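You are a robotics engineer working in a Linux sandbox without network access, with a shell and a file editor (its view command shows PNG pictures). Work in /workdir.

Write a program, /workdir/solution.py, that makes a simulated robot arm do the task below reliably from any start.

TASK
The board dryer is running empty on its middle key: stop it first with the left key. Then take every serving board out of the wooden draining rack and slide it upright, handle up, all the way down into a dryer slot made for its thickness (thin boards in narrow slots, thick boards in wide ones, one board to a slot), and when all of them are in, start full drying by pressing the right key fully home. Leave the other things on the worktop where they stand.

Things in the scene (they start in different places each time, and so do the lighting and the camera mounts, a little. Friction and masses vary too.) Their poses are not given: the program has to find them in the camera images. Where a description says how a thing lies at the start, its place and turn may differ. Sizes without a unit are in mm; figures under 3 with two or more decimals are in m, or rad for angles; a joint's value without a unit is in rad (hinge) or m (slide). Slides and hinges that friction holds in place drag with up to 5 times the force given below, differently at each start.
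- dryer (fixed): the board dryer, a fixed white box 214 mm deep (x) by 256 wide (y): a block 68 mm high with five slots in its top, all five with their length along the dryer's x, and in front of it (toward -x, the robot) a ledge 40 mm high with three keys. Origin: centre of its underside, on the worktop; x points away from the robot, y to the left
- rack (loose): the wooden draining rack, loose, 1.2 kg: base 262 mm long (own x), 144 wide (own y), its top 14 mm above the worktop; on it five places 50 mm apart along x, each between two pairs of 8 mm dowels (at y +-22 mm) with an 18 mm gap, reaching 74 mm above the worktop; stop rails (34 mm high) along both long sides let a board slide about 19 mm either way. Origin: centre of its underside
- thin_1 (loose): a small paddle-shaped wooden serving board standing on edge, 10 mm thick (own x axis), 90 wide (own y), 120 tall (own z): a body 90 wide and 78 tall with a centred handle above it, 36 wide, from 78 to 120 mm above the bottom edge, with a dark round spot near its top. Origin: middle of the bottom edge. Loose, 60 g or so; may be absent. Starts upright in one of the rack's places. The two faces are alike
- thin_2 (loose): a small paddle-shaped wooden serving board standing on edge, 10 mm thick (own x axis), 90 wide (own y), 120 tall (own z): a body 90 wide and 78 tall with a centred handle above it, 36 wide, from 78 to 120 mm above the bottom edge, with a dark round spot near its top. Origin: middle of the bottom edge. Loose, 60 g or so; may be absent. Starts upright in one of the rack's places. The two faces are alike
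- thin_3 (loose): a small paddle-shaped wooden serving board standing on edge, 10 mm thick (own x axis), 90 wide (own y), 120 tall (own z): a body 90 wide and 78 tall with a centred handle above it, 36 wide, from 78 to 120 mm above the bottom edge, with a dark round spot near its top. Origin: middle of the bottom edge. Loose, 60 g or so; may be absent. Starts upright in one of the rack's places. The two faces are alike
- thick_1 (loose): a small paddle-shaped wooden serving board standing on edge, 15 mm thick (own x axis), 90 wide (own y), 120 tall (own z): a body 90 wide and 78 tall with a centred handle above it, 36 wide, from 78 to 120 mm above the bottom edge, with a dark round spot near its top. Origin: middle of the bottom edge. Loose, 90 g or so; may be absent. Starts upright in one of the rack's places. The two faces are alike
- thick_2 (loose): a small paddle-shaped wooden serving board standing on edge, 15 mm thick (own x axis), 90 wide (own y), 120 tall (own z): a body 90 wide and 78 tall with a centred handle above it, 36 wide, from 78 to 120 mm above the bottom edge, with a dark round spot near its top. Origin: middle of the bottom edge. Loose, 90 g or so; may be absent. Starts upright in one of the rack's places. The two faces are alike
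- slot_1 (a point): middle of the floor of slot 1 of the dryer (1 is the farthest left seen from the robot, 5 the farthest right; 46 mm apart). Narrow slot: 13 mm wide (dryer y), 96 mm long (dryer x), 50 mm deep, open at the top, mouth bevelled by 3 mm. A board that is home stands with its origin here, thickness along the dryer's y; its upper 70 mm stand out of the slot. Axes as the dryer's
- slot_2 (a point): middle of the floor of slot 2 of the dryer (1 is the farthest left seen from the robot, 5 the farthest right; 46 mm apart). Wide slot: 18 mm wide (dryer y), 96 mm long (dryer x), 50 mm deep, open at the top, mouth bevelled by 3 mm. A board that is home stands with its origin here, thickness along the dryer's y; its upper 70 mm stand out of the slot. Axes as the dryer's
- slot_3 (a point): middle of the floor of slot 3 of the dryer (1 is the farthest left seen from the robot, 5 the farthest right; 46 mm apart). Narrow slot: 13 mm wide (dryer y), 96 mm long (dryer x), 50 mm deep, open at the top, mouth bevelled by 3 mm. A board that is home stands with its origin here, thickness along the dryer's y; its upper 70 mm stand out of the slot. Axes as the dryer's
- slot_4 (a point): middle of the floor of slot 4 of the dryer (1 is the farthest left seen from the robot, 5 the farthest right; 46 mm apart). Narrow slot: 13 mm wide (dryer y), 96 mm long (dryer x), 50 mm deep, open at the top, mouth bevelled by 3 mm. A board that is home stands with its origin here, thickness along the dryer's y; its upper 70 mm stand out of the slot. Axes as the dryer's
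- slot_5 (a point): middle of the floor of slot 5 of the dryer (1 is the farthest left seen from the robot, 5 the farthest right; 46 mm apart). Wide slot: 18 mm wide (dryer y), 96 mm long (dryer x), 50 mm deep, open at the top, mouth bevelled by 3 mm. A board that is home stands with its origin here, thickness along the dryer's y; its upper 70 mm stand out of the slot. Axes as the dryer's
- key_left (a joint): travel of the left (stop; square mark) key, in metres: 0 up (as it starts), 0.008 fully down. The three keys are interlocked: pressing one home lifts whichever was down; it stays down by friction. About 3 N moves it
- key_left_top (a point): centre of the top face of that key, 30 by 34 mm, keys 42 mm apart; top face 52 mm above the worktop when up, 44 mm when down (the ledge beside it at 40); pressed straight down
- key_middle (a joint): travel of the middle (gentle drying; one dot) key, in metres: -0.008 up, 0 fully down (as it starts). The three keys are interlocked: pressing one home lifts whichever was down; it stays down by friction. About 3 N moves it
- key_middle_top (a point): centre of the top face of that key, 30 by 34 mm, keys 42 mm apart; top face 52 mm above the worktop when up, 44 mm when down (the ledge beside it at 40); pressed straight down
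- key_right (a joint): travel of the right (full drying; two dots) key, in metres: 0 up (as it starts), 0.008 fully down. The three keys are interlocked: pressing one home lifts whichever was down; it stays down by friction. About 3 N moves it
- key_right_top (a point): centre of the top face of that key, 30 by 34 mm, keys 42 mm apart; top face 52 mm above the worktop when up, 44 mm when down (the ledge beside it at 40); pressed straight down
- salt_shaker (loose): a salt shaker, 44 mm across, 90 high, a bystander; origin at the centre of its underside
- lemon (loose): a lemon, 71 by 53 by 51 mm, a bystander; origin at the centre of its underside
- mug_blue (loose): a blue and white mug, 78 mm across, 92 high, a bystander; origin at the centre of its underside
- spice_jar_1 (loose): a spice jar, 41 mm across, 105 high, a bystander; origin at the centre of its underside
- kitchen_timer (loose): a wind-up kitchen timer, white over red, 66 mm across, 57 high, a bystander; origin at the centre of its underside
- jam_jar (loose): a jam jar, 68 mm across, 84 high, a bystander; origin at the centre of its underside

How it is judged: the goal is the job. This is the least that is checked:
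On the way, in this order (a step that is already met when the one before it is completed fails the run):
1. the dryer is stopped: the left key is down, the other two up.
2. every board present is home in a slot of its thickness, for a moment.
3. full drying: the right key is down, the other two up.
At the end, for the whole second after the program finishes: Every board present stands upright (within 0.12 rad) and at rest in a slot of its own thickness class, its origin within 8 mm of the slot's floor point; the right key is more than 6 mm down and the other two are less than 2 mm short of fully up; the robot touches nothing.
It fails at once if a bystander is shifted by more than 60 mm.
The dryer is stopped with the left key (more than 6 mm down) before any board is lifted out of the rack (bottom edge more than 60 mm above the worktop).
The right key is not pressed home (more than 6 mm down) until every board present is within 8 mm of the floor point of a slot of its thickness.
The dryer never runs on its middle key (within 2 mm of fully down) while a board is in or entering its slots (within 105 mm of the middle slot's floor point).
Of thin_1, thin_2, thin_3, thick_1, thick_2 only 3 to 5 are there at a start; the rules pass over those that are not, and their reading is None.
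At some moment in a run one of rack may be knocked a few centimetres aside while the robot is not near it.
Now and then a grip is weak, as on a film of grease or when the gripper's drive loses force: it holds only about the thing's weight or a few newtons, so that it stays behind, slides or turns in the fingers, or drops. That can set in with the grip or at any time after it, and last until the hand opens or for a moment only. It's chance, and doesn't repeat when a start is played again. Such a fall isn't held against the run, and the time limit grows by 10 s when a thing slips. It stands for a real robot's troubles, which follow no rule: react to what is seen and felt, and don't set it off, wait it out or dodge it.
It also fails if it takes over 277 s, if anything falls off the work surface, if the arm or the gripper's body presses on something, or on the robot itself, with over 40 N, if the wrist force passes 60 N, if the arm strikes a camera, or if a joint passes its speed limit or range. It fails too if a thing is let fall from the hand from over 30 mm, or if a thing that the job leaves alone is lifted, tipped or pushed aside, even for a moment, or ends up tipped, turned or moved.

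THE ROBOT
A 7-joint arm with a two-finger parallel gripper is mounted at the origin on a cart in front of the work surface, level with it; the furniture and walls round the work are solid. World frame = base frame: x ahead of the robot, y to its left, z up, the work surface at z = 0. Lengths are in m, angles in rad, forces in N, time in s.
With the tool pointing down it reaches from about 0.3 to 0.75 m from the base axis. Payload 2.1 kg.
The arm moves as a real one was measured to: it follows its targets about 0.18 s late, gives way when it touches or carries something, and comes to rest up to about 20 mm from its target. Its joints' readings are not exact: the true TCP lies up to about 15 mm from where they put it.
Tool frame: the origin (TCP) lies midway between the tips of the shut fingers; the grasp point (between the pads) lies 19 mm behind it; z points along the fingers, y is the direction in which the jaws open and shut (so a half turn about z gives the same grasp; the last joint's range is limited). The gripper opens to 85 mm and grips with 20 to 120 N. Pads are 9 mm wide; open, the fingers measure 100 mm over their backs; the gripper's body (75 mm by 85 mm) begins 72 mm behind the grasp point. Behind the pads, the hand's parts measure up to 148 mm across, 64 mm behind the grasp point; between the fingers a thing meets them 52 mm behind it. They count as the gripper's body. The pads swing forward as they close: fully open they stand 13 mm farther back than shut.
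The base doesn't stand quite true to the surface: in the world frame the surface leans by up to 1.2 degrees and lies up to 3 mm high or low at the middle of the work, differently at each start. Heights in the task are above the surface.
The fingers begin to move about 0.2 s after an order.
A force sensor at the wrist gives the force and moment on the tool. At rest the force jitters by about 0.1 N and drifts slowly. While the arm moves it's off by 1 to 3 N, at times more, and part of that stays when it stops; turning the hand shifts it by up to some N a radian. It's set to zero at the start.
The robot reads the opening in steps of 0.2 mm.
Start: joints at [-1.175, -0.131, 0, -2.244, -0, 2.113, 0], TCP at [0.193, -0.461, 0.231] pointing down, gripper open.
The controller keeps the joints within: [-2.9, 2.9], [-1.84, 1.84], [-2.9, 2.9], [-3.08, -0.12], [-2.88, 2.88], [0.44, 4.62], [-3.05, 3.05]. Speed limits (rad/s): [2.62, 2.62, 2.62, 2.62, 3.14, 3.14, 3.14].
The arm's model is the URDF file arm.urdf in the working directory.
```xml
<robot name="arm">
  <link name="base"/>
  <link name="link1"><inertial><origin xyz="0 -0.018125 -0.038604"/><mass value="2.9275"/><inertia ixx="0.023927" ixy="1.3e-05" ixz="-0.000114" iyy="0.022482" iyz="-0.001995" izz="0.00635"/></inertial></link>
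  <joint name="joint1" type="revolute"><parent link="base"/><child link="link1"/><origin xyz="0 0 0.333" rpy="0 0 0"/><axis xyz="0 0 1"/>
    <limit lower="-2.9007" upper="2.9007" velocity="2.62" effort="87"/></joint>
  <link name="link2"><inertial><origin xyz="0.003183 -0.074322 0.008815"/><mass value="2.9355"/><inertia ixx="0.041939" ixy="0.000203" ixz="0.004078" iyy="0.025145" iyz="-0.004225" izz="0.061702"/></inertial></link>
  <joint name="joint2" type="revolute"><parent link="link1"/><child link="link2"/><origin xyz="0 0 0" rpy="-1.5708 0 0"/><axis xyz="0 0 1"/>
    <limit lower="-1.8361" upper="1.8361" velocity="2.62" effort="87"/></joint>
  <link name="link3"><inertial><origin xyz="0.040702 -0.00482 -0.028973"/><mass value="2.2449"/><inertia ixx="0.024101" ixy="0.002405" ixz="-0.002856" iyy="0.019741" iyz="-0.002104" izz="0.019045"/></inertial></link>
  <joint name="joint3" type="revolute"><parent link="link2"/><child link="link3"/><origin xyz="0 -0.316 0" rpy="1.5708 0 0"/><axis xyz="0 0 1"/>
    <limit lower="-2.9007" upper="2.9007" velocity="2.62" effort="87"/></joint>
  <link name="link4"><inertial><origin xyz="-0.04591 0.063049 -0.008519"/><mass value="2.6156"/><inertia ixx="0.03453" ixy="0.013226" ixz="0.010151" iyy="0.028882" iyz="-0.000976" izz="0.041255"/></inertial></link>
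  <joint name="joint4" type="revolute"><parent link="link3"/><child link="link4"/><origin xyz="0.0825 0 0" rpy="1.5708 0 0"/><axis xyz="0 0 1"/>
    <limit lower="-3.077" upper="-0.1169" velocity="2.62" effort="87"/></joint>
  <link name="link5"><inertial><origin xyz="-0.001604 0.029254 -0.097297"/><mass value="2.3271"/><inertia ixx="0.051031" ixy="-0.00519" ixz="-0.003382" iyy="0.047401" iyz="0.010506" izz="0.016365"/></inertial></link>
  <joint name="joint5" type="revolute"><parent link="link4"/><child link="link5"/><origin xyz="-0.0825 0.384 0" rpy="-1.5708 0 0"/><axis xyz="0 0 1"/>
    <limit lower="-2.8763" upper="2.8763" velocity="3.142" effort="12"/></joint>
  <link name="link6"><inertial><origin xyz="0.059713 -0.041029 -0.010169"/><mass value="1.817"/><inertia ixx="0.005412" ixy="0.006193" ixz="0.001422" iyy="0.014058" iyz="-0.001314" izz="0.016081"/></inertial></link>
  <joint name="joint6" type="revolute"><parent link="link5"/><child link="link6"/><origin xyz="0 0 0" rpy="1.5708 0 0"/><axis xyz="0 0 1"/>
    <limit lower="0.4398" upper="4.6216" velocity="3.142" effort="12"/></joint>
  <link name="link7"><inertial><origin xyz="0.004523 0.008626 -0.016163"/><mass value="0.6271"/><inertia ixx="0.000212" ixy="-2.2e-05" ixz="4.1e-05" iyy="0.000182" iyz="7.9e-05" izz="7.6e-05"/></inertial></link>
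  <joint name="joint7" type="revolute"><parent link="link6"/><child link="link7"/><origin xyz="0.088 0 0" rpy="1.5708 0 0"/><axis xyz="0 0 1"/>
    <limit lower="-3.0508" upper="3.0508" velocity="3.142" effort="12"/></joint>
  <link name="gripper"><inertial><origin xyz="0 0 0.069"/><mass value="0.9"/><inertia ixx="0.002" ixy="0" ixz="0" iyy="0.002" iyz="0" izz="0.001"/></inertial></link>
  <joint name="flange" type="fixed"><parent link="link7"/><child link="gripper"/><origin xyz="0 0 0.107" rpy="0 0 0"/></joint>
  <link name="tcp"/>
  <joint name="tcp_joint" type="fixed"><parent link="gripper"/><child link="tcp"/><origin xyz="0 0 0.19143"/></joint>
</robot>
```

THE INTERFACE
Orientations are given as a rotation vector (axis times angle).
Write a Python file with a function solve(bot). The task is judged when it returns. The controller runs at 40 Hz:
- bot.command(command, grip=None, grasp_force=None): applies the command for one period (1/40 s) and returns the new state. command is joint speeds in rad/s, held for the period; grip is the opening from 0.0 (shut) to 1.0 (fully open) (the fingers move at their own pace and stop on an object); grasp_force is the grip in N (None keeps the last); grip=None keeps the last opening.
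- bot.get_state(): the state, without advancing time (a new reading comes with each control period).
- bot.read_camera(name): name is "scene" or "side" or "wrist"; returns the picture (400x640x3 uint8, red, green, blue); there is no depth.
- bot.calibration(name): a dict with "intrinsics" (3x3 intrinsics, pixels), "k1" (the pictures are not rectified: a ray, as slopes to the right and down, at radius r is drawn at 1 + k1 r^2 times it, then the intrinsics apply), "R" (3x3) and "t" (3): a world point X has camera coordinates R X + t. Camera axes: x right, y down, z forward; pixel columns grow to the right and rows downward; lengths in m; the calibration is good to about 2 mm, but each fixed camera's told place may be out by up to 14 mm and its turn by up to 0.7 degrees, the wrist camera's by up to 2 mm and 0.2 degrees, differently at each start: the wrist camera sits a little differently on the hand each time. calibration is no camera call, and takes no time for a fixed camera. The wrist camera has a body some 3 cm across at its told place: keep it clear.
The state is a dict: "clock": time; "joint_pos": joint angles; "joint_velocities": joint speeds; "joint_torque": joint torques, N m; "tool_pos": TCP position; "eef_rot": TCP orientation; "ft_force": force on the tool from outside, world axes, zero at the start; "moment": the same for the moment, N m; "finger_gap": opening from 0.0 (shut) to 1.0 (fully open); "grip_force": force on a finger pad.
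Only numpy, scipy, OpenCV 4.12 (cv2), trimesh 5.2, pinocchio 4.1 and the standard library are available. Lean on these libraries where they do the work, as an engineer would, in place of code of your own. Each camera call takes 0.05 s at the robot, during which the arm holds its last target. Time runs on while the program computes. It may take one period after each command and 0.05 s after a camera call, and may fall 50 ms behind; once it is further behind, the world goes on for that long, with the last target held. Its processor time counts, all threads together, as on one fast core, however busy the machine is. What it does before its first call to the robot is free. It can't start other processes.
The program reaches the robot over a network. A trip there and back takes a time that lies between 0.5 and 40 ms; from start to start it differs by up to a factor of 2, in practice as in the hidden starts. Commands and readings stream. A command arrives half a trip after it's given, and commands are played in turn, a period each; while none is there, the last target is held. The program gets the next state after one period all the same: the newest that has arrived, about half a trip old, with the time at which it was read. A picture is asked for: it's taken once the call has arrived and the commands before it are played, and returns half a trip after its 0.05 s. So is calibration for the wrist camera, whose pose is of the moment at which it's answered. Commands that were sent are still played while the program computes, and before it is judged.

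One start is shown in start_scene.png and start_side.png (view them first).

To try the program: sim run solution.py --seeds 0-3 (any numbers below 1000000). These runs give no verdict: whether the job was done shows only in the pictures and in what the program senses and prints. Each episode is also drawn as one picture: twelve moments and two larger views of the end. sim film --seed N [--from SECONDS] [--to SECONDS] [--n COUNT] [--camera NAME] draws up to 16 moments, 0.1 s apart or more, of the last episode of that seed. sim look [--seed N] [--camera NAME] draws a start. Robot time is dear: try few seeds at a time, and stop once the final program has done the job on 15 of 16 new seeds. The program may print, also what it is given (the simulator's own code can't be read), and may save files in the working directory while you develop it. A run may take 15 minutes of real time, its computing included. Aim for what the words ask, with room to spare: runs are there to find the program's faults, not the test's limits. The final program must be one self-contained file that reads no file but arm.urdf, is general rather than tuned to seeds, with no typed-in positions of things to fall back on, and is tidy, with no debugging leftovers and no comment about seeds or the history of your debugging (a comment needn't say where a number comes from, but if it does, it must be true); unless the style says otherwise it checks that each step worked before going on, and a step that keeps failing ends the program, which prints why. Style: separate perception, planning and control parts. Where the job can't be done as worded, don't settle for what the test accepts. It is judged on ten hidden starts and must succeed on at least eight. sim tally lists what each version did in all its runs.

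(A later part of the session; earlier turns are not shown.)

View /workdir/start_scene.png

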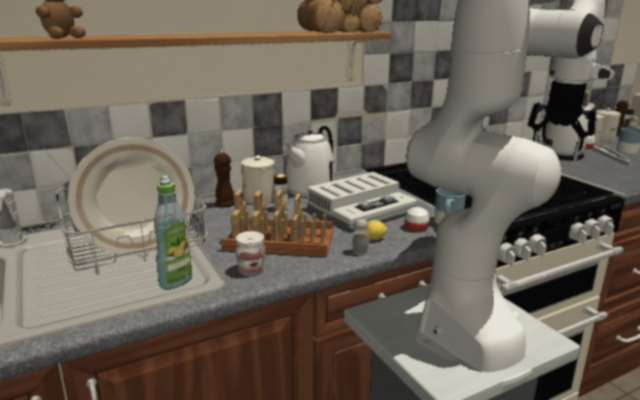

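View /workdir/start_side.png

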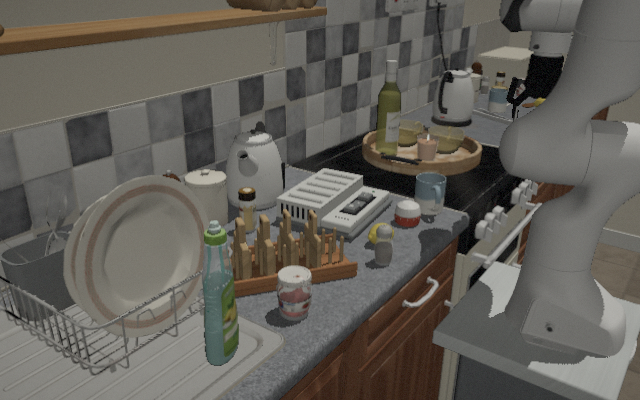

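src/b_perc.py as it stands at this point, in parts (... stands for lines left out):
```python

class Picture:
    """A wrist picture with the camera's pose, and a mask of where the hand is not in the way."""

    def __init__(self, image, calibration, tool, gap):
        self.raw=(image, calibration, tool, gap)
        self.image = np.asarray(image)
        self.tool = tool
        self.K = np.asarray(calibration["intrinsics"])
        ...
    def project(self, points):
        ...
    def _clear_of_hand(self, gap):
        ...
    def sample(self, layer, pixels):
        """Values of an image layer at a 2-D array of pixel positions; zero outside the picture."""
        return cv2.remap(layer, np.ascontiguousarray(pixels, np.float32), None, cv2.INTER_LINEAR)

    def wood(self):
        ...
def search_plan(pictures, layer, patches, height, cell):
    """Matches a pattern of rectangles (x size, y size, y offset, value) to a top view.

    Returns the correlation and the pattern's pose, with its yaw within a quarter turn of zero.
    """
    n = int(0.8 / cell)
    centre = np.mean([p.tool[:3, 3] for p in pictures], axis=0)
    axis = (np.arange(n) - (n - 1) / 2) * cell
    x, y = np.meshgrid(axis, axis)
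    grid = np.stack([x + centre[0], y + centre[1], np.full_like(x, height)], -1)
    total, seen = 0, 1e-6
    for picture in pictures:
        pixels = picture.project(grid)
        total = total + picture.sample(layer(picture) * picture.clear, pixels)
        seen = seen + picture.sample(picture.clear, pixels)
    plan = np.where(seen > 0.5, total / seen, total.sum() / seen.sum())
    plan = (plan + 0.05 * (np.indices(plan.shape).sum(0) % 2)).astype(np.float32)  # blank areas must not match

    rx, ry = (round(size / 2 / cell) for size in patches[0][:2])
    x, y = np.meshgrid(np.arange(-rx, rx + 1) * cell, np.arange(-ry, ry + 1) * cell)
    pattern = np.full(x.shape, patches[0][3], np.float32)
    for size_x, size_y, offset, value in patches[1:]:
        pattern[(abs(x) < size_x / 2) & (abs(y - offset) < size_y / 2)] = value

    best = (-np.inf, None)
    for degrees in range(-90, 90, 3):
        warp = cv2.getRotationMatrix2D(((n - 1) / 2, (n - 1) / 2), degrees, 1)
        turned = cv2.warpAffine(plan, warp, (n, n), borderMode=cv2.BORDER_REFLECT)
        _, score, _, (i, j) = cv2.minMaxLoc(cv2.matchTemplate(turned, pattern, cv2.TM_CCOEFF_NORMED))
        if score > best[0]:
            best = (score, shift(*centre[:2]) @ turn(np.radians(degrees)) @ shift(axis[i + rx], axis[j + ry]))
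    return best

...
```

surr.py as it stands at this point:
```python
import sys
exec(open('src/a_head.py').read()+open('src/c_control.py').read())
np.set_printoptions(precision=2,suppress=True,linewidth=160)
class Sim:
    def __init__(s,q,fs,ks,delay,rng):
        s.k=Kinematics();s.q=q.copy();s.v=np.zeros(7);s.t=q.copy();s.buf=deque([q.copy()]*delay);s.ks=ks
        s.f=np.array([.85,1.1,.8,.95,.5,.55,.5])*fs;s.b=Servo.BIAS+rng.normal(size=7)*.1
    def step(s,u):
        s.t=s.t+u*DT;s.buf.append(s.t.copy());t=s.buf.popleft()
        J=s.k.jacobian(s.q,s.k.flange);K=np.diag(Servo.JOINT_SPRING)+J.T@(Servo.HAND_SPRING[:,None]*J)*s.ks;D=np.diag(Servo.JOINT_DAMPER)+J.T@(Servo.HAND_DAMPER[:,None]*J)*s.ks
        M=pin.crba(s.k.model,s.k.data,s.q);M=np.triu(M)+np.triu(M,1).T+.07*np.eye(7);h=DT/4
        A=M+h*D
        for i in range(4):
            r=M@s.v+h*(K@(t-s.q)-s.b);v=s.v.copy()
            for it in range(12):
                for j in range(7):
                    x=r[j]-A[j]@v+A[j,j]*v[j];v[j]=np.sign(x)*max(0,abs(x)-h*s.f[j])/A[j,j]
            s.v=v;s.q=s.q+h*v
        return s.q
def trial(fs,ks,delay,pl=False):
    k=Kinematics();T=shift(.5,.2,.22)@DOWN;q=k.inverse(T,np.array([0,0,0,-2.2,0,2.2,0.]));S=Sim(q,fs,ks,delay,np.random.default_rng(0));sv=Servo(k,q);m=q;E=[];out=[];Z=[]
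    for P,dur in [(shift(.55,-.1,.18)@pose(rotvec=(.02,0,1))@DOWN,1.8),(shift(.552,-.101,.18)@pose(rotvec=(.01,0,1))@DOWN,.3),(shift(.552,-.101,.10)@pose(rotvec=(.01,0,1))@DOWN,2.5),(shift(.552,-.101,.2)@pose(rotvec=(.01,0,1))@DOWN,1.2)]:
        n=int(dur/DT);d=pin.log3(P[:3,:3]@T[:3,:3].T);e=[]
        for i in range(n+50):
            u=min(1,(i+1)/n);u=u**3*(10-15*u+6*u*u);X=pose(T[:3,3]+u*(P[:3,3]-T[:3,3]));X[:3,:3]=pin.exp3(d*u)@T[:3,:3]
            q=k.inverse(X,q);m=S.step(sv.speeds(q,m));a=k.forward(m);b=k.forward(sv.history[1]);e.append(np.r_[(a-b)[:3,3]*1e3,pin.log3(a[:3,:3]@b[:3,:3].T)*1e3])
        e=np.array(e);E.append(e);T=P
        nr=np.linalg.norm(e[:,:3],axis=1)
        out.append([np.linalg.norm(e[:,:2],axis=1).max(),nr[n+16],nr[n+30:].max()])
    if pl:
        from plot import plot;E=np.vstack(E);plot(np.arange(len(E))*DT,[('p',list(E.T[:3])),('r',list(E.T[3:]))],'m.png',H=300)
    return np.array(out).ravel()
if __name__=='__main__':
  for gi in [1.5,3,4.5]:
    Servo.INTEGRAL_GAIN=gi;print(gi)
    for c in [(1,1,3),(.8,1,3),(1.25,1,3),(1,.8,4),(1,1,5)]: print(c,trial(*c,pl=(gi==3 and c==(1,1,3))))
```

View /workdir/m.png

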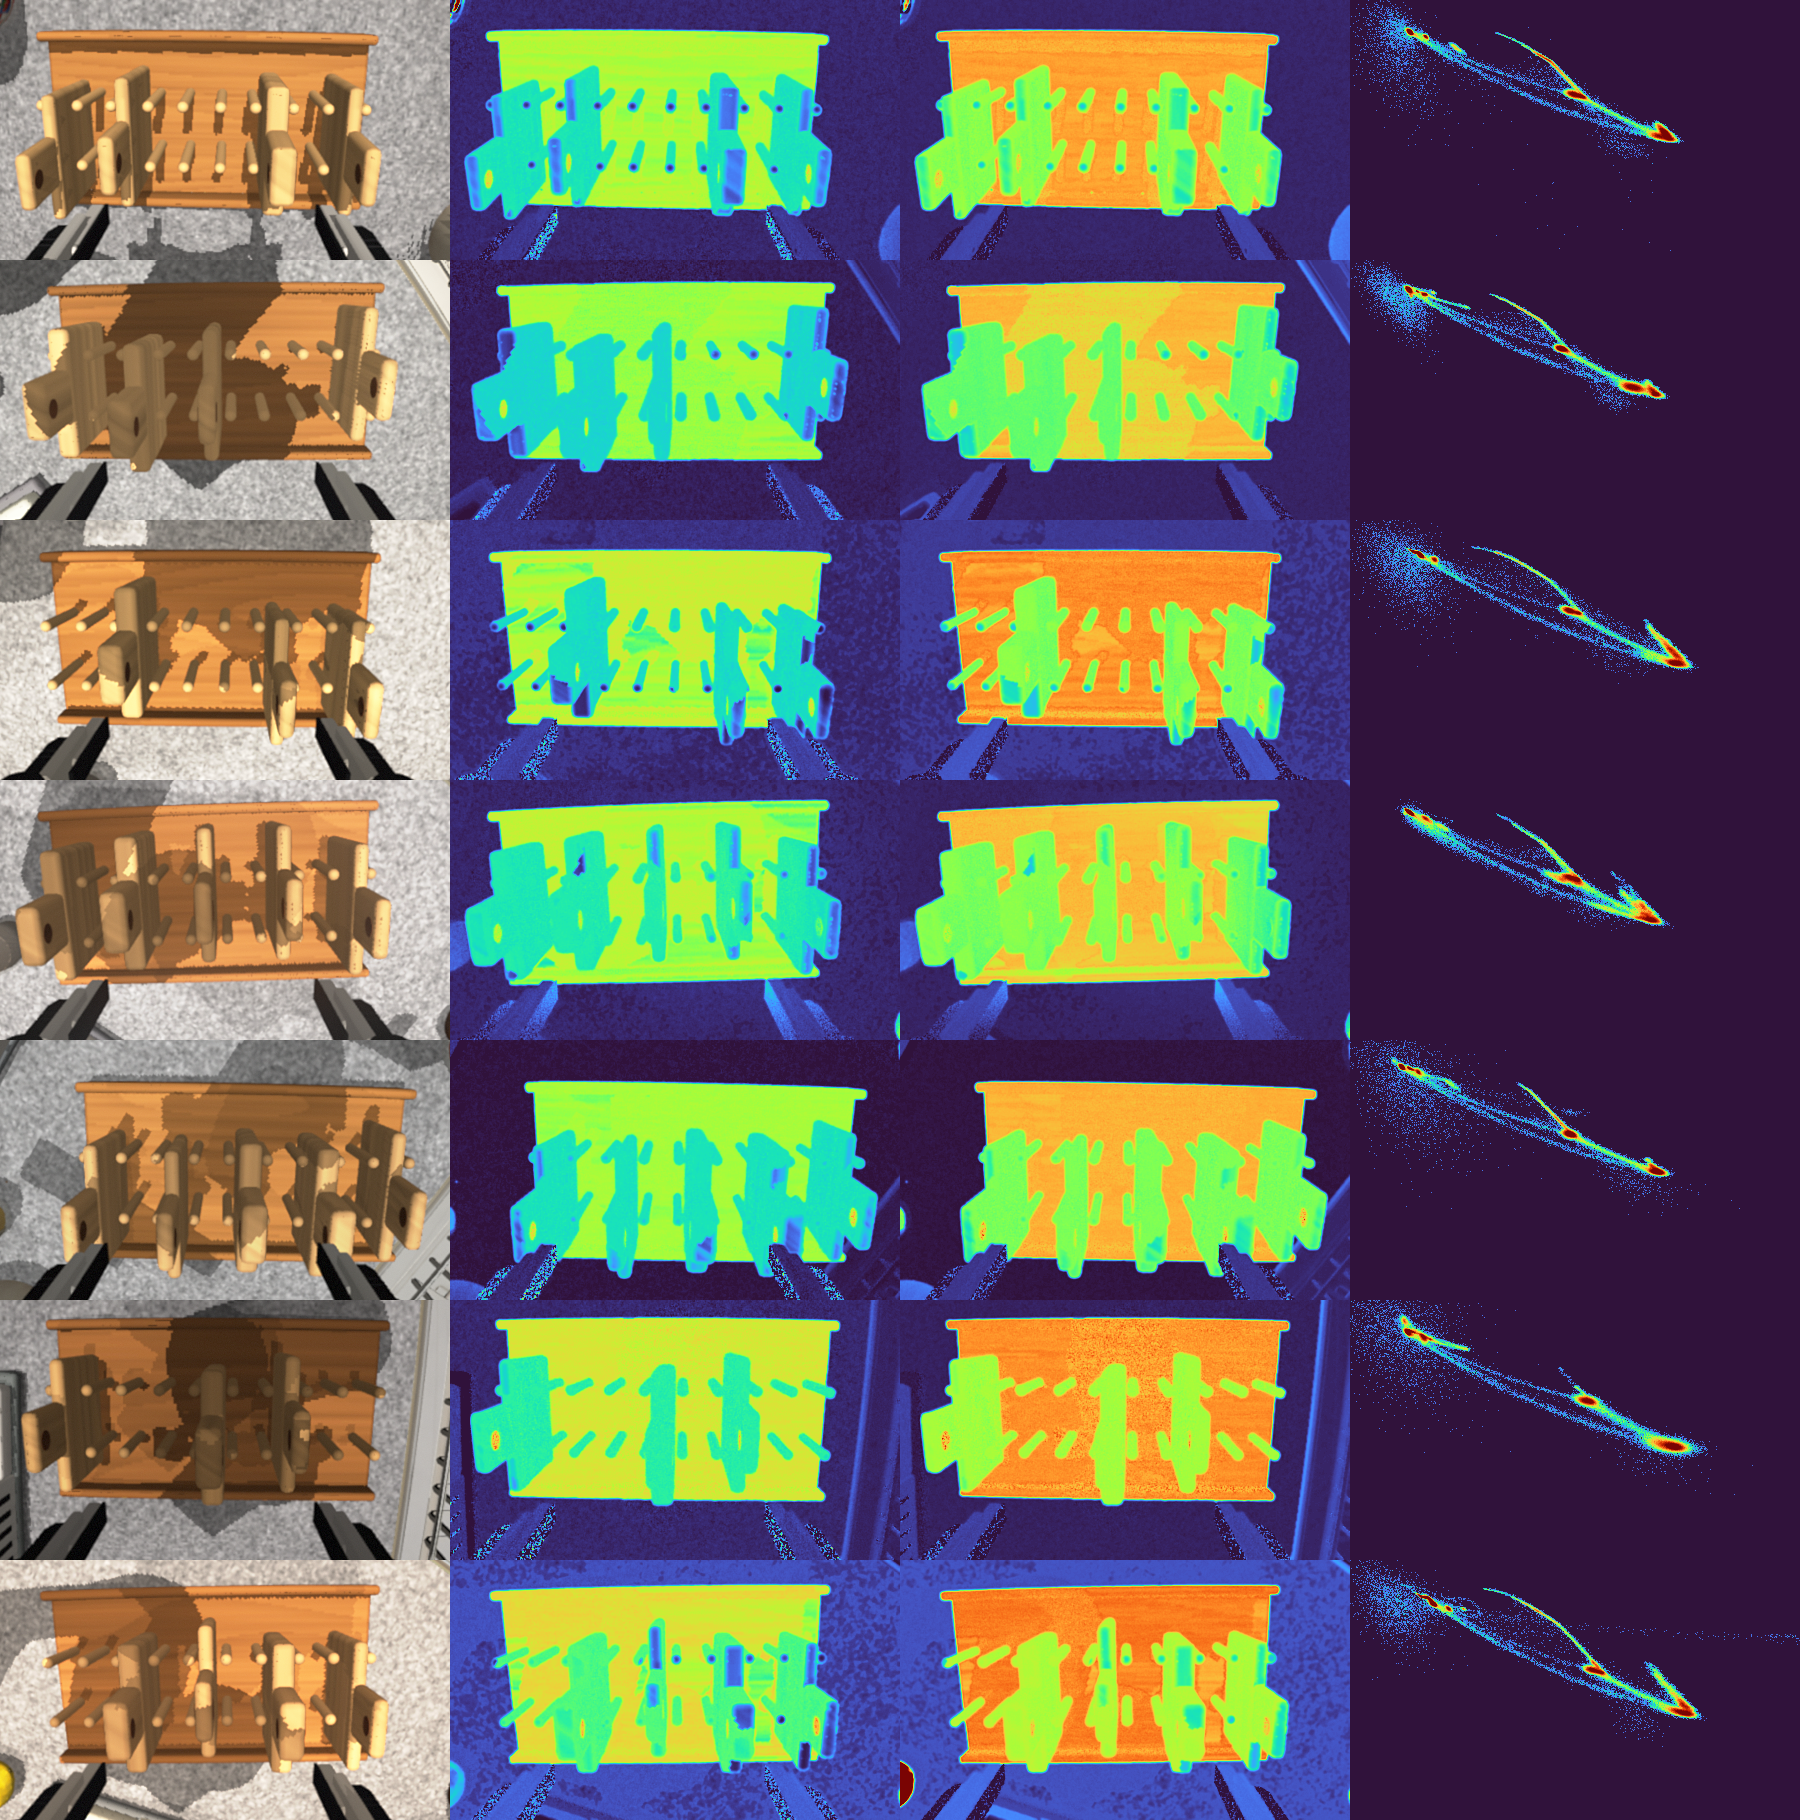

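```bash
cd /workdir; cat > src/b_perc.py <<'E'

# The dryer, in its own frame. Figures that the task does not give were measured in wrist pictures.
BLOCK_TOP, LEDGE_TOP = 0.068, 0.040
BLOCK_FRONT, BLOCK_BACK, DRYER_HALF_WIDTH = -0.031, 0.107, 0.128
SLOT_X, SLOT_FLOOR, SLOT_LENGTH, BEVEL = 0.038, 0.018, 0.096, 0.003
SLOT_Y = (0.092, 0.046, 0.0, -0.046, -0.092)
SLOT_WIDTH = (0.013, 0.018, 0.013, 0.013, 0.018)
KEY_X, KEY_UP, KEY_DOWN = -0.069, 0.052, 0.044
KEY_Y = {"left": 0.042, "middle": 0.0, "right": -0.042}
PANEL_SIZE = (0.044, 0.134)

# The rack, in its own frame.
RACK_SIZE, RACK_TOP, RAIL_TOP = (0.262, 0.144), 0.014, 0.034
PLACES = (-0.10, -0.05, 0.0, 0.05, 0.10)
DOWELS = [(x + dx, y) for x in PLACES for dx in (-0.013, 0.013) for y in (-0.022, 0.022)]
DOWEL_RADIUS, DOWEL_TOP = 0.004, 0.074

# A board's frame here has x across its width and y through its thickness, like a slot's.
THIN, THICK = 0.010, 0.015
BOARD_WIDTH, HANDLE_WIDTH, SHOULDER, BOARD_HEIGHT = 0.090, 0.036, 0.078, 0.120


def box_corners(low, high):
    return np.array([(x, y, z) for x in (low[0], high[0]) for y in (low[1], high[1]) for z in (low[2], high[2])])


# ======================================================================================
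# Perception
# ======================================================================================

class Picture:
    """A wrist picture with the camera's pose, and a mask of where the hand is not in the way."""

    def __init__(self, image, calibration, tool, gap):
        self.raw=(image, calibration, tool, gap)
        self.image = np.asarray(image)
        self.tool = tool
        self.K = np.asarray(calibration["intrinsics"])
        self.k1 = calibration["k1"]
        self.to_camera = np.eye(4)
        self.to_camera[:3, :3], self.to_camera[:3, 3] = calibration["R"], calibration["t"]
        self.eye = inv(self.to_camera)[:3, 3]
        self.clear = self._clear_of_hand(gap)
        smooth = cv2.GaussianBlur(self.image.astype(np.float32), (0, 0), 0.6) + 2
        self.brightness = smooth.mean(2)
        # Red over blue, relative to grey things, tells the woods apart and is blind to shadows.
        warmth = np.log(smooth[..., 0] / smooth[..., 2])
        self.warmth = warmth - np.median(warmth[(abs(warmth) < 0.3) & (self.brightness > 50)])

    def project(self, points):
        p = apply(self.to_camera, points)
        slopes = p[..., :2] / p[..., 2:]
        r2 = np.minimum((slopes ** 2).sum(-1, keepdims=True), 1.5)
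        return slopes * (1 + self.k1 * r2) * self.K[[0, 1], [0, 1]] + self.K[:2, 2]

    def _clear_of_hand(self, gap):
        dark = (cv2.blur(self.image, (3, 3)).max(2) < 26).astype(np.uint8)
        dark[:270] = 0
        _, labels = cv2.connectedComponents(dark)
        hand = (np.isin(labels, labels[-1]) & (dark > 0)).astype(np.uint8)
        tip = -0.013 * (gap / 0.085) ** 2
        for side in (-1, 1):
            finger = [(x, side * (gap / 2 + y), tip + z) for x in (-0.006, 0.006)
                      for y, z in ((0, 0), (0.006, 0), (0, -0.05), (0.014, -0.05))]
            outline = cv2.convexHull(self.project(apply(self.tool, finger)).astype(np.int32))
            cv2.fillConvexPoly(hand, outline, 1)
        return 1 - cv2.dilate(hand, np.ones((7, 7), np.uint8)).astype(np.float32)

    @staticmethod
    def sample(layer, pixels):
        """Values of an image layer at a 2-D array of pixel positions; zero outside the picture."""
        return cv2.remap(layer, np.ascontiguousarray(pixels, np.float32), None, cv2.INTER_LINEAR)


def search_plan(pictures, layer, patches, height, cell):
    """Matches a pattern of rectangles (x size, y size, y offset, value) to a top view.

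    Returns the correlation and the pattern's pose, with its yaw within a quarter turn of zero.
    """
    n = int(0.8 / cell)
    centre = np.mean([p.tool[:3, 3] for p in pictures], axis=0)
    axis = (np.arange(n) - (n - 1) / 2) * cell
    x, y = np.meshgrid(axis, axis)
    grid = np.stack([x + centre[0], y + centre[1], np.full_like(x, height)], -1)
    total, seen = 0, 1e-6
    for picture in pictures:
        pixels = picture.project(grid)
        total = total + picture.sample(layer(picture) * picture.clear, pixels)
        seen = seen + picture.sample(picture.clear, pixels)
    plan = np.where(seen > 0.5, total / seen, total.sum() / seen.sum())
    plan = (plan + 0.05 * (np.indices(plan.shape).sum(0) % 2)).astype(np.float32)  # blank areas must not match

    rx, ry = (round(size / 2 / cell) for size in patches[0][:2])
    x, y = np.meshgrid(np.arange(-rx, rx + 1) * cell, np.arange(-ry, ry + 1) * cell)
    pattern = np.full(x.shape, patches[0][3], np.float32)
    for size_x, size_y, offset, value in patches[1:]:
        pattern[(abs(x) < size_x / 2) & (abs(y - offset) < size_y / 2)] = value

    best = (-np.inf, None)
    for degrees in range(-90, 90, 3):
        warp = cv2.getRotationMatrix2D(((n - 1) / 2, (n - 1) / 2), degrees, 1)
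        turned = cv2.warpAffine(plan, warp, (n, n), borderMode=cv2.BORDER_REFLECT)
        _, score, _, (i, j) = cv2.minMaxLoc(cv2.matchTemplate(turned, pattern, cv2.TM_CCOEFF_NORMED))
        if score > best[0]:
            best = (score, shift(*centre[:2]) @ turn(np.radians(degrees)) @ shift(axis[i + rx], axis[j + ry]))
    return best


def outline(centre, size, polarity, sides=range(4), step=0.003):
    """Points on a level rectangle, as rows of (point, direction along, direction out, polarity).

    Polarity is +1 where the picture's value rises outwards, -1 where it falls and 0 for either.
    Sides 0 to 3 face +x, -x, +y and -y.
    """
    rows = []
    for side in sides:
        across, sign = side // 2, 1 - 2 * (side % 2)
        out, along = sign * np.eye(3)[across], np.eye(3)[1 - across]
        half = size[1 - across] / 2 - 0.003
        for s in np.linspace(-half, half, max(2, int(2 * half / step) + 1)):
            rows.append(np.r_[centre + out * size[across] / 2 + along * s, along, out, polarity])
    return np.array(rows)


def find_edges(picture, layer, T, edges, reach):
    """Looks across each model edge for the picture's edge, up to `reach` pixels away.

    Returns the edges' normals in the picture, the points found, and which were in view and found.
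    """
    at, ahead, outside = (picture.project(apply(T, edges[:, :3] + 0.001 * offset))
                          for offset in (0, edges[:, 3:6], edges[:, 6:9]))
    normal = (ahead - at)[:, ::-1] * (1, -1)
    normal *= (np.sign((normal * (outside - at)).sum(1)) / np.linalg.norm(normal, axis=1))[:, None]
    offsets = np.arange(-reach - 1.5, reach + 1.6, 0.5)
    pixels = at[:, None] + offsets[None, :, None] * normal[:, None]
    in_view = picture.sample(picture.clear, pixels).min(1) > 0.99
    values, floor = layer(picture)
    profile = picture.sample(values, pixels)
    slope = (profile[:, 4:] - profile[:, :-4]) / (floor + profile.mean(1, keepdims=True))
    slope = np.where(edges[:, 9:] == 0, abs(slope), slope * edges[:, 9:])
    middle = slope[:, 1:-1]
    peaks = (middle >= slope[:, :-2]) & (middle > slope[:, 2:]) & (middle > 0.08)
    best = np.argmax(peaks * np.sqrt(abs(middle)) * np.exp(-(offsets[3:-3] / (reach + 1)) ** 2), axis=1)
    rows = np.arange(len(edges))
    left, top, right = (slope[rows, best + k] for k in range(3))
    distance = offsets[best + 3] + 0.25 * (right - left) / np.maximum(2 * top - left - right, 1e-6)
    return normal, at + distance[:, None] * normal, in_view, in_view & peaks.any(1)


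def fit_edges(pictures, layer, T, stages, prior, spread):
    """Refines a pose so that model edges lie on picture edges.

    `stages` are (edges, reach) from coarse to fine. Height and tilt are drawn towards `prior`,
    which is trusted to `spread`. Returns the pose and the share of edges in view that fit.
    """
    for edges, reach in stages:
        found = [find_edges(picture, layer, T, edges, reach) for picture in pictures]

        def misfit(X):
            return np.concatenate([((picture.project(apply(X, edges[ok, :3])) - points[ok]) * normal[ok]).sum(1)
                                   for picture, (normal, points, _, ok) in zip(pictures, found)])

        def residuals(step):
            X = T @ pose(step[:3], step[3:])
            off = inv(prior) @ X
            r = misfit(X) / (0.25 * reach)
            robust = np.sign(r) * np.sqrt(np.log1p(r * r))
            return np.r_[0.5 * robust, off[2, 3] / spread[0], off[:2, 2] / spread[1]]

        if sum(ok.sum() for *_, ok in found) < 30:
            return T, 0.0
        step = least_squares(residuals, np.zeros(6), x_scale=[1e-3] * 3 + [1e-2] * 3, max_nfev=12, ftol=1e-4).x
        T = T @ pose(step[:3], step[3:])
    return T, (abs(misfit(T)) < 1.0).sum() / sum(in_view.sum() for _, _, in_view, _ in found)


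def slot_outlines(grow, height, polarity):
    return np.vstack([outline((SLOT_X, y, height), (SLOT_LENGTH + 2 * grow, width + 2 * grow), polarity)
                      for y, width in zip(SLOT_Y, SLOT_WIDTH)])


def brightness(picture):
    return picture.brightness, 10.0


def warmth(picture):
    return picture.warmth, 1.5

E
cat > ld.py <<'E'
import pickle,glob,os,time
exec(open('src/a_head.py').read()+open('src/b_perc.py').read())
np.set_printoptions(precision=2,suppress=True,linewidth=170)
F=sorted(glob.glob('d/c*.pkl'),key=os.path.getmtime)
DD=[[Picture(*r) for r in pickle.load(open(f,'rb'))[1]] for f in F]
def six(T): return np.r_[T[:3,3]*1000,np.degrees(Rotation.from_matrix(T[:3,:3]).as_euler('xyz'))]
def draw(p,pts,k=2,im=None,col=(0,0,255)):
    if im is None: im=cv2.resize(p.image[:,:,::-1],None,fx=k,fy=k,interpolation=cv2.INTER_CUBIC)
    for u in p.project(pts): cv2.circle(im,tuple(((u+.5)*k-.5).round().astype(int)),1,col,-1)
    return im
E
cat > cal.py <<'E'
exec(open('ld.py').read())
def parts(g):
    d={}
    for s in range(4):
        d['panel%d'%s]=outline((g[0],0,LEDGE_TOP+g[8]),(g[1],g[2]),1,[s],.002)
        d['in%d'%s]=np.vstack([outline((g[3],y,.065),(.096,w),1,[s]) for y,w in zip(SLOT_Y,SLOT_WIDTH)])
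        d['out%d'%s]=np.vstack([outline((g[3],y,.068),(.102,w+.006),0,[s]) for y,w in zip(SLOT_Y,SLOT_WIDTH)])
        d['block%d'%s]=outline(((g[4]+.107)/2,0,.068),(.107-g[4],.256),0,[s])
    return d
g=np.array([-.069,.044,.134,.038,-.031,0,0,0,0.0005])
Ts=[]
for P in DD:
    s,D=search_plan(P[:1],lambda p:np.log(p.brightness),[(.068,.2,0,1),(.044,.134,0,0)]+[(.028,.031,y,.5) for y in (-.042,0,.042)],.04,.003)
    Ts.append(D@shift(-g[0]))
for it in range(4):
    d=parts(g);E=np.vstack([v for k,v in d.items() if k[:3]!='out']);A=np.vstack(list(d.values()));res={k:[] for k in d}
    for i,P in enumerate(DD):
        T,sc=fit_edges(P[5:7],brightness,Ts[i],[(E,10),(E,6),(E,3),(A,2)],np.eye(4),(.01,.03));Ts[i]=T
        for k,e in d.items():
            for p in P[5:7]:
                n,pt,iv,ok=find_edges(p,brightness,T,e,6 if it<2 else 2.5)
                a=p.project(apply(T,e[:,:3]));b=p.project(apply(T,e[:,:3]+.001*e[:,6:9]))
                res[k]+=list((((pt-a)*n).sum(1)/((b-a)*n).sum(1))[ok])
    m={k:np.median(v) for k,v in res.items()};print({k:round(float(v),2) for k,v in m.items()})
    g[0]+=(m['panel0']-m['panel1'])/2e3;g[1]+=(m['panel0']+m['panel1'])/1e3;g[2]+=(m['panel2']+m['panel3'])/1e3;g[3]+=(m['in0']-m['in1'])/2e3;g[4]-=m['block1']/1e3
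    g[[0,3,4]]-=m['block0']/1e3
    print(g*1000)
for P,T in zip(DD,Ts):
    print()
    for j in (0,1,5,6):
        t=time.time();X,sc=fit_edges([P[j]],brightness,T,[(E,8),(E,4),(E,2),(A,2)],np.eye(4),(.01,.03));print(j,six(X),round(sc,2),round(time.time()-t,2))
cv2.imwrite('m.png',np.vstack([draw(DD[i][6],apply(Ts[i],A[:,:3])) for i in (1,5)]))
E
python cal.py
```

View /workdir/m.png

```text
{'panel0': 0.29, 'in0': -1.31, 'out0': -0.68, 'block0': -0.34, 'panel1': -0.02, 'in1': 0.62, 'out1': -0.04, 'block1': -0.12, 'panel2': -0.99, 'in2': -0.08, 'out2': -0.49, 'block2': -2.76, 'panel3': -0.32, 'in3': -0.15, 'out3': -0.41, 'block3': -2.81}
[-68.5   44.27 132.7   37.38 -30.53   0.     0.     0.     0.5 ]
{'panel0': -0.02, 'in0': -0.31, 'out0': -0.33, 'block0': -0.09, 'panel1': -0.3, 'in1': 0.05, 'out1': -0.47, 'block1': -0.04, 'panel2': -0.34, 'in2': -0.08, 'out2': -0.41, 'block2': -2.75, 'panel3': -0.13, 'in3': -0.13, 'out3': -0.37, 'block3': -2.87}
[-68.27  43.95 132.23  37.29 -30.4    0.     0.     0.     0.5 ]
{'panel0': -0.01, 'in0': 0.09, 'out0': -0.11, 'block0': 0.03, 'panel1': -0.04, 'in1': 0.03, 'out1': -0.43, 'block1': -0.02, 'panel2': -0.22, 'in2': -0.09, 'out2': -0.1, 'block2': 0.23, 'panel3': -0.03, 'in3': -0.14, 'out3': -0.06, 'block3': 0.61}
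[-68.28  43.9  131.98  37.29 -30.41   0.     0.     0.     0.5 ]
{'panel0': 0.01, 'in0': 0.05, 'out0': -0.13, 'block0': 0.07, 'panel1': -0.04, 'in1': 0.07, 'out1': -0.38, 'block1': -0.02, 'panel2': -0.07, 'in2': -0.09, 'out2': -0.1, 'block2': 0.23, 'panel3': 0.03, 'in3': -0.14, 'out3': -0.06, 'block3': 0.57}
[-68.32  43.87 131.94  37.21 -30.45   0.     0.     0.     0.5 ]

0 [ 579.63 -132.8    -0.27    0.5    -2.89    0.81] 0.61 0.05
1 [ 574.25 -129.57   -1.83    0.63   -1.15    0.81] 0.73 0.03
5 [ 576.04 -131.57    1.85    0.62   -1.01    0.85] 0.6 0.04
6 [ 575.93 -132.04    1.81    0.55   -1.54    0.84] 0.67 0.04

0 [ 566.66 -181.03    1.63    0.02   -2.35   -7.12] 0.53 0.05
1 [ 563.6  -180.19   -3.62   -0.22   -2.59   -6.99] 0.81 0.04
5 [ 564.   -180.52   -4.64   -1.25   -1.82   -6.94] 0.27 0.05
6 [ 564.65 -180.1     2.4     0.14   -2.43   -7.07] 0.49 0.04

0 [ 599.74 -146.65   -1.23   -0.16   -4.68   -4.92] 0.56 0.07
1 [ 593.08 -143.29   -3.95    0.77   -1.23   -4.79] 0.63 0.05
5 [ 595.11 -143.68    0.32    0.64   -1.07   -4.75] 0.61 0.04
6 [ 594.56 -144.      0.61    0.59   -1.25   -4.77] 0.68 0.05

0 [ 600.06 -163.74    6.34   -0.52   -0.31   -3.28] 0.52 0.07
1 [ 599.45 -174.33  -13.61   -2.71   -0.98   -3.63] 0.65 0.06
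5 [ 598.44 -162.64    5.7    -0.55   -0.48   -3.25] 0.67 0.04
6 [ 598.09 -162.87    6.09   -0.59   -0.77   -3.23] 0.7 0.05

0 [ 584.21 -168.43    7.91   -0.15    0.27   -3.16] 0.53 0.06
1 [ 581.51 -164.83    4.02    0.3    -0.27   -3.15] 0.68 0.05
5 [ 588.32 -167.76    6.83   -0.27   -0.43   -3.14] 0.57 0.04
6 [ 588.92 -167.9     7.62   -0.11   -0.35   -3.12] 0.61 0.03

0 [ 590.48 -141.32    4.8     0.87   -2.53   -5.71] 0.54 0.06
1 [ 587.22 -138.72    0.13    0.92   -1.94   -5.63] 0.66 0.07
5 [ 594.44 -141.23    4.94    0.77   -1.7    -5.61] 0.47 0.05
6 [ 593.83 -141.16    5.39    0.92   -1.67   -5.63] 0.52 0.04

0 [ 597.64 -112.54    2.5    -0.21   -4.03   10.88] 0.57 0.06
1 [ 589.66 -105.68    6.47    0.8     0.52   10.35] 0.66 0.07
5 [ 592.26 -110.92    4.22   -0.32   -0.49   10.75] 0.68 0.04
6 [ 591.98 -111.45    4.48   -0.3    -0.84   10.74] 0.71 0.06
```

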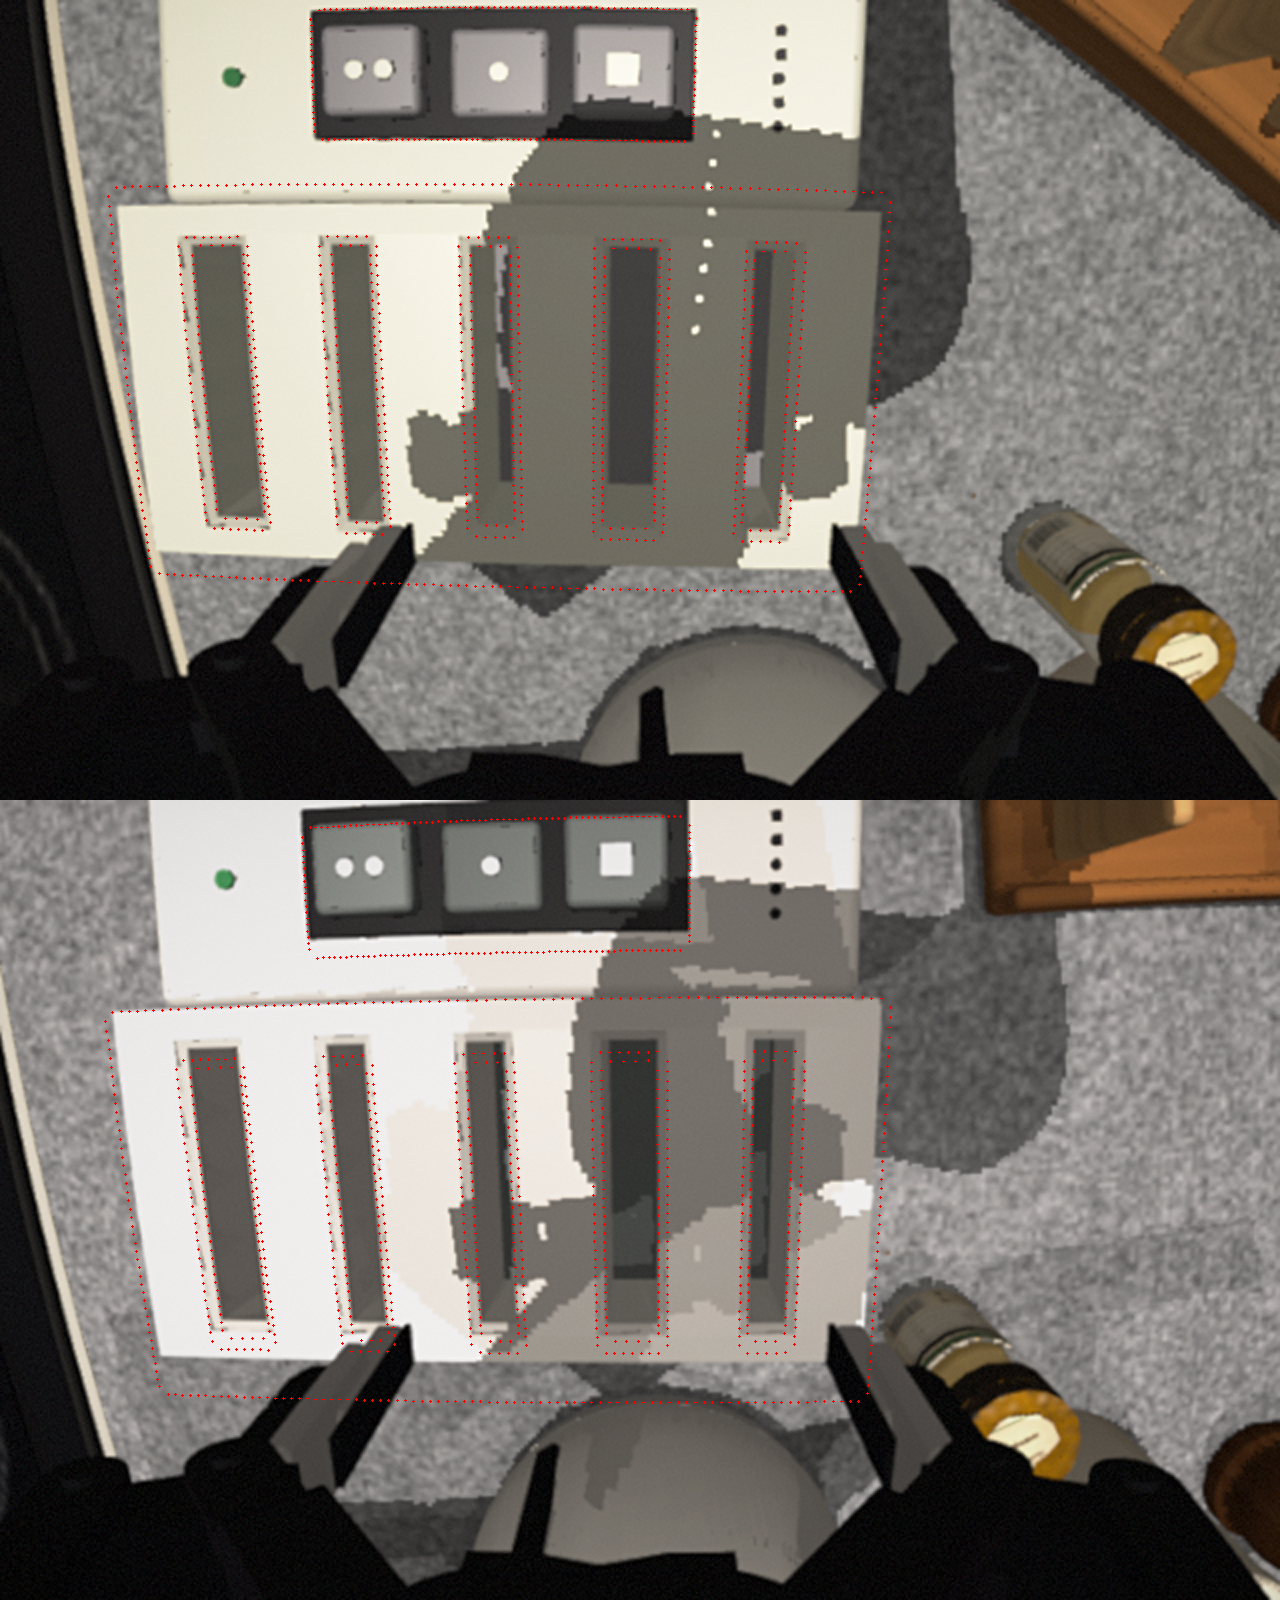

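```bash
cd /workdir; python - <<'E'
s=open('cal.py').read()
s=s.replace("outline(((g[4]+.107)/2,0,.068),(.107-g[4],.256),0,[s])","outline(((g[4]+g[5])/2,0,.068),(g[5]-g[4],g[6]),0,[s])")
s=s.replace("[-.069,.044,.134,.038,-.031,0,0,0,0.0005]","[-.1055,.044,.132,0,-.062,.062,.25,0,0.0005]")
s=s.replace("    g[[0,3,4]]-=m['block0']/1e3\n","    g[5]+=m['block0']/1e3;g[6]+=(m['block2']+m['block3'])/1e3;g[[0,4,5,3]]-=g[3]\n")
open('cal.py','w').write(s)
E
python cal.py
```

View /workdir/m.png

```text
{'panel0': 0.04, 'in0': 0.09, 'out0': -2.95, 'block0': -0.55, 'panel1': -0.25, 'in1': -0.28, 'out1': -0.61, 'block1': -0.64, 'panel2': -0.12, 'in2': -0.09, 'out2': -0.43, 'block2': 0.21, 'panel3': -0.15, 'in3': -0.14, 'out3': -0.34, 'block3': 0.11}
[-105.55   43.79  131.73    0.    -61.55   61.27  250.32    0.      0.5 ]
{'panel0': 0.01, 'in0': -0.0, 'out0': -0.59, 'block0': 0.03, 'panel1': -0.07, 'in1': -0.12, 'out1': -0.49, 'block1': -0.03, 'panel2': 0.02, 'in2': -0.09, 'out2': -0.4, 'block2': 0.06, 'panel3': 0.05, 'in3': -0.14, 'out3': -0.34, 'block3': -0.04}
[-105.57   43.73  131.79    0.    -61.58   61.23  250.34    0.      0.5 ]
{'panel0': 0.02, 'in0': -0.03, 'out0': -0.16, 'block0': 0.01, 'panel1': 0.01, 'in1': -0.11, 'out1': -0.07, 'block1': -0.03, 'panel2': -0.01, 'in2': -0.09, 'out2': -0.1, 'block2': 0.06, 'panel3': 0.03, 'in3': -0.13, 'out3': -0.05, 'block3': -0.05}
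[-105.61   43.76  131.81    0.    -61.59   61.2   250.35    0.      0.5 ]
{'panel0': 0.02, 'in0': -0.04, 'out0': -0.2, 'block0': 0.02, 'panel1': -0.0, 'in1': -0.09, 'out1': -0.06, 'block1': -0.03, 'panel2': -0.02, 'in2': -0.09, 'out2': -0.1, 'block2': 0.05, 'panel3': 0.03, 'in3': -0.14, 'out3': -0.05, 'block3': -0.05}
[-105.63   43.78  131.82    0.    -61.59   61.2   250.35    0.      0.5 ]

0 [ 615.42 -132.26    3.05    0.63   -1.42    0.83] 0.72 0.05
1 [ 611.33 -127.91    0.27    0.9    -1.03    0.8 ] 0.82 0.04
5 [ 613.64 -130.96    2.66    0.66   -1.27    0.85] 0.74 0.04
6 [ 613.08 -131.46    2.77    0.58   -1.23    0.82] 0.84 0.04

0 [ 603.53 -185.43    4.31    0.09   -2.42   -7.13] 0.66 0.04
1 [ 599.96 -181.21    1.83    0.42   -2.07   -7.11] 0.93 0.04
5 [ 601.86 -184.78    3.18   -0.13   -2.04   -7.08] 0.56 0.03
6 [ 601.39 -184.78    3.72    0.06   -1.97   -7.15] 0.64 0.04

0 [ 633.6  -148.5     2.32    0.9    -1.13   -4.85] 0.71 0.04
1 [ 629.65 -144.51   -0.82    1.03   -0.92   -4.88] 0.78 0.04
5 [ 632.16 -146.78    1.12    0.61   -0.94   -4.74] 0.76 0.04
6 [ 631.58 -147.08    1.3     0.59   -0.85   -4.8 ] 0.86 0.04

0 [ 637.26 -165.63    7.4    -0.35   -0.53   -3.26] 0.72 0.04
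1 [ 634.22 -161.71    4.23   -0.16   -0.43   -3.37] 0.78 0.04
5 [ 635.64 -164.77    6.01   -0.57   -0.44   -3.26] 0.82 0.03
6 [ 635.13 -164.93    6.48   -0.55   -0.33   -3.28] 0.88 0.04

0 [ 621.69 -170.36    8.36   -0.07   -0.16   -3.13] 0.72 0.04
1 [ 618.56 -166.18    5.1     0.31   -0.2    -3.17] 0.84 0.04
5 [ 620.28 -169.46    7.07   -0.22   -0.32   -3.09] 0.79 0.04
6 [ 619.73 -169.68    7.57   -0.2    -0.18   -3.15] 0.91 0.04

0 [ 626.68 -144.82    6.93    0.97   -1.65   -5.69] 0.72 0.04
1 [ 623.77 -140.84    3.26    1.12   -1.58   -5.77] 0.8 0.05
5 [ 624.98 -144.25    5.76    0.74   -1.61   -5.59] 0.74 0.03
6 [ 624.47 -144.38    5.95    0.73   -1.53   -5.64] 0.81 0.04

0 [ 631.36 -106.03    5.79   -0.2    -0.87   10.74] 0.71 0.04
1 [ 627.57 -102.04    2.4    -0.11   -0.78   10.78] 0.78 0.04
5 [ 628.93 -103.98    4.61   -0.34   -0.5    10.74] 0.83 0.04
6 [ 628.53 -104.59    4.9    -0.36   -0.53   10.71] 0.88 0.04
```

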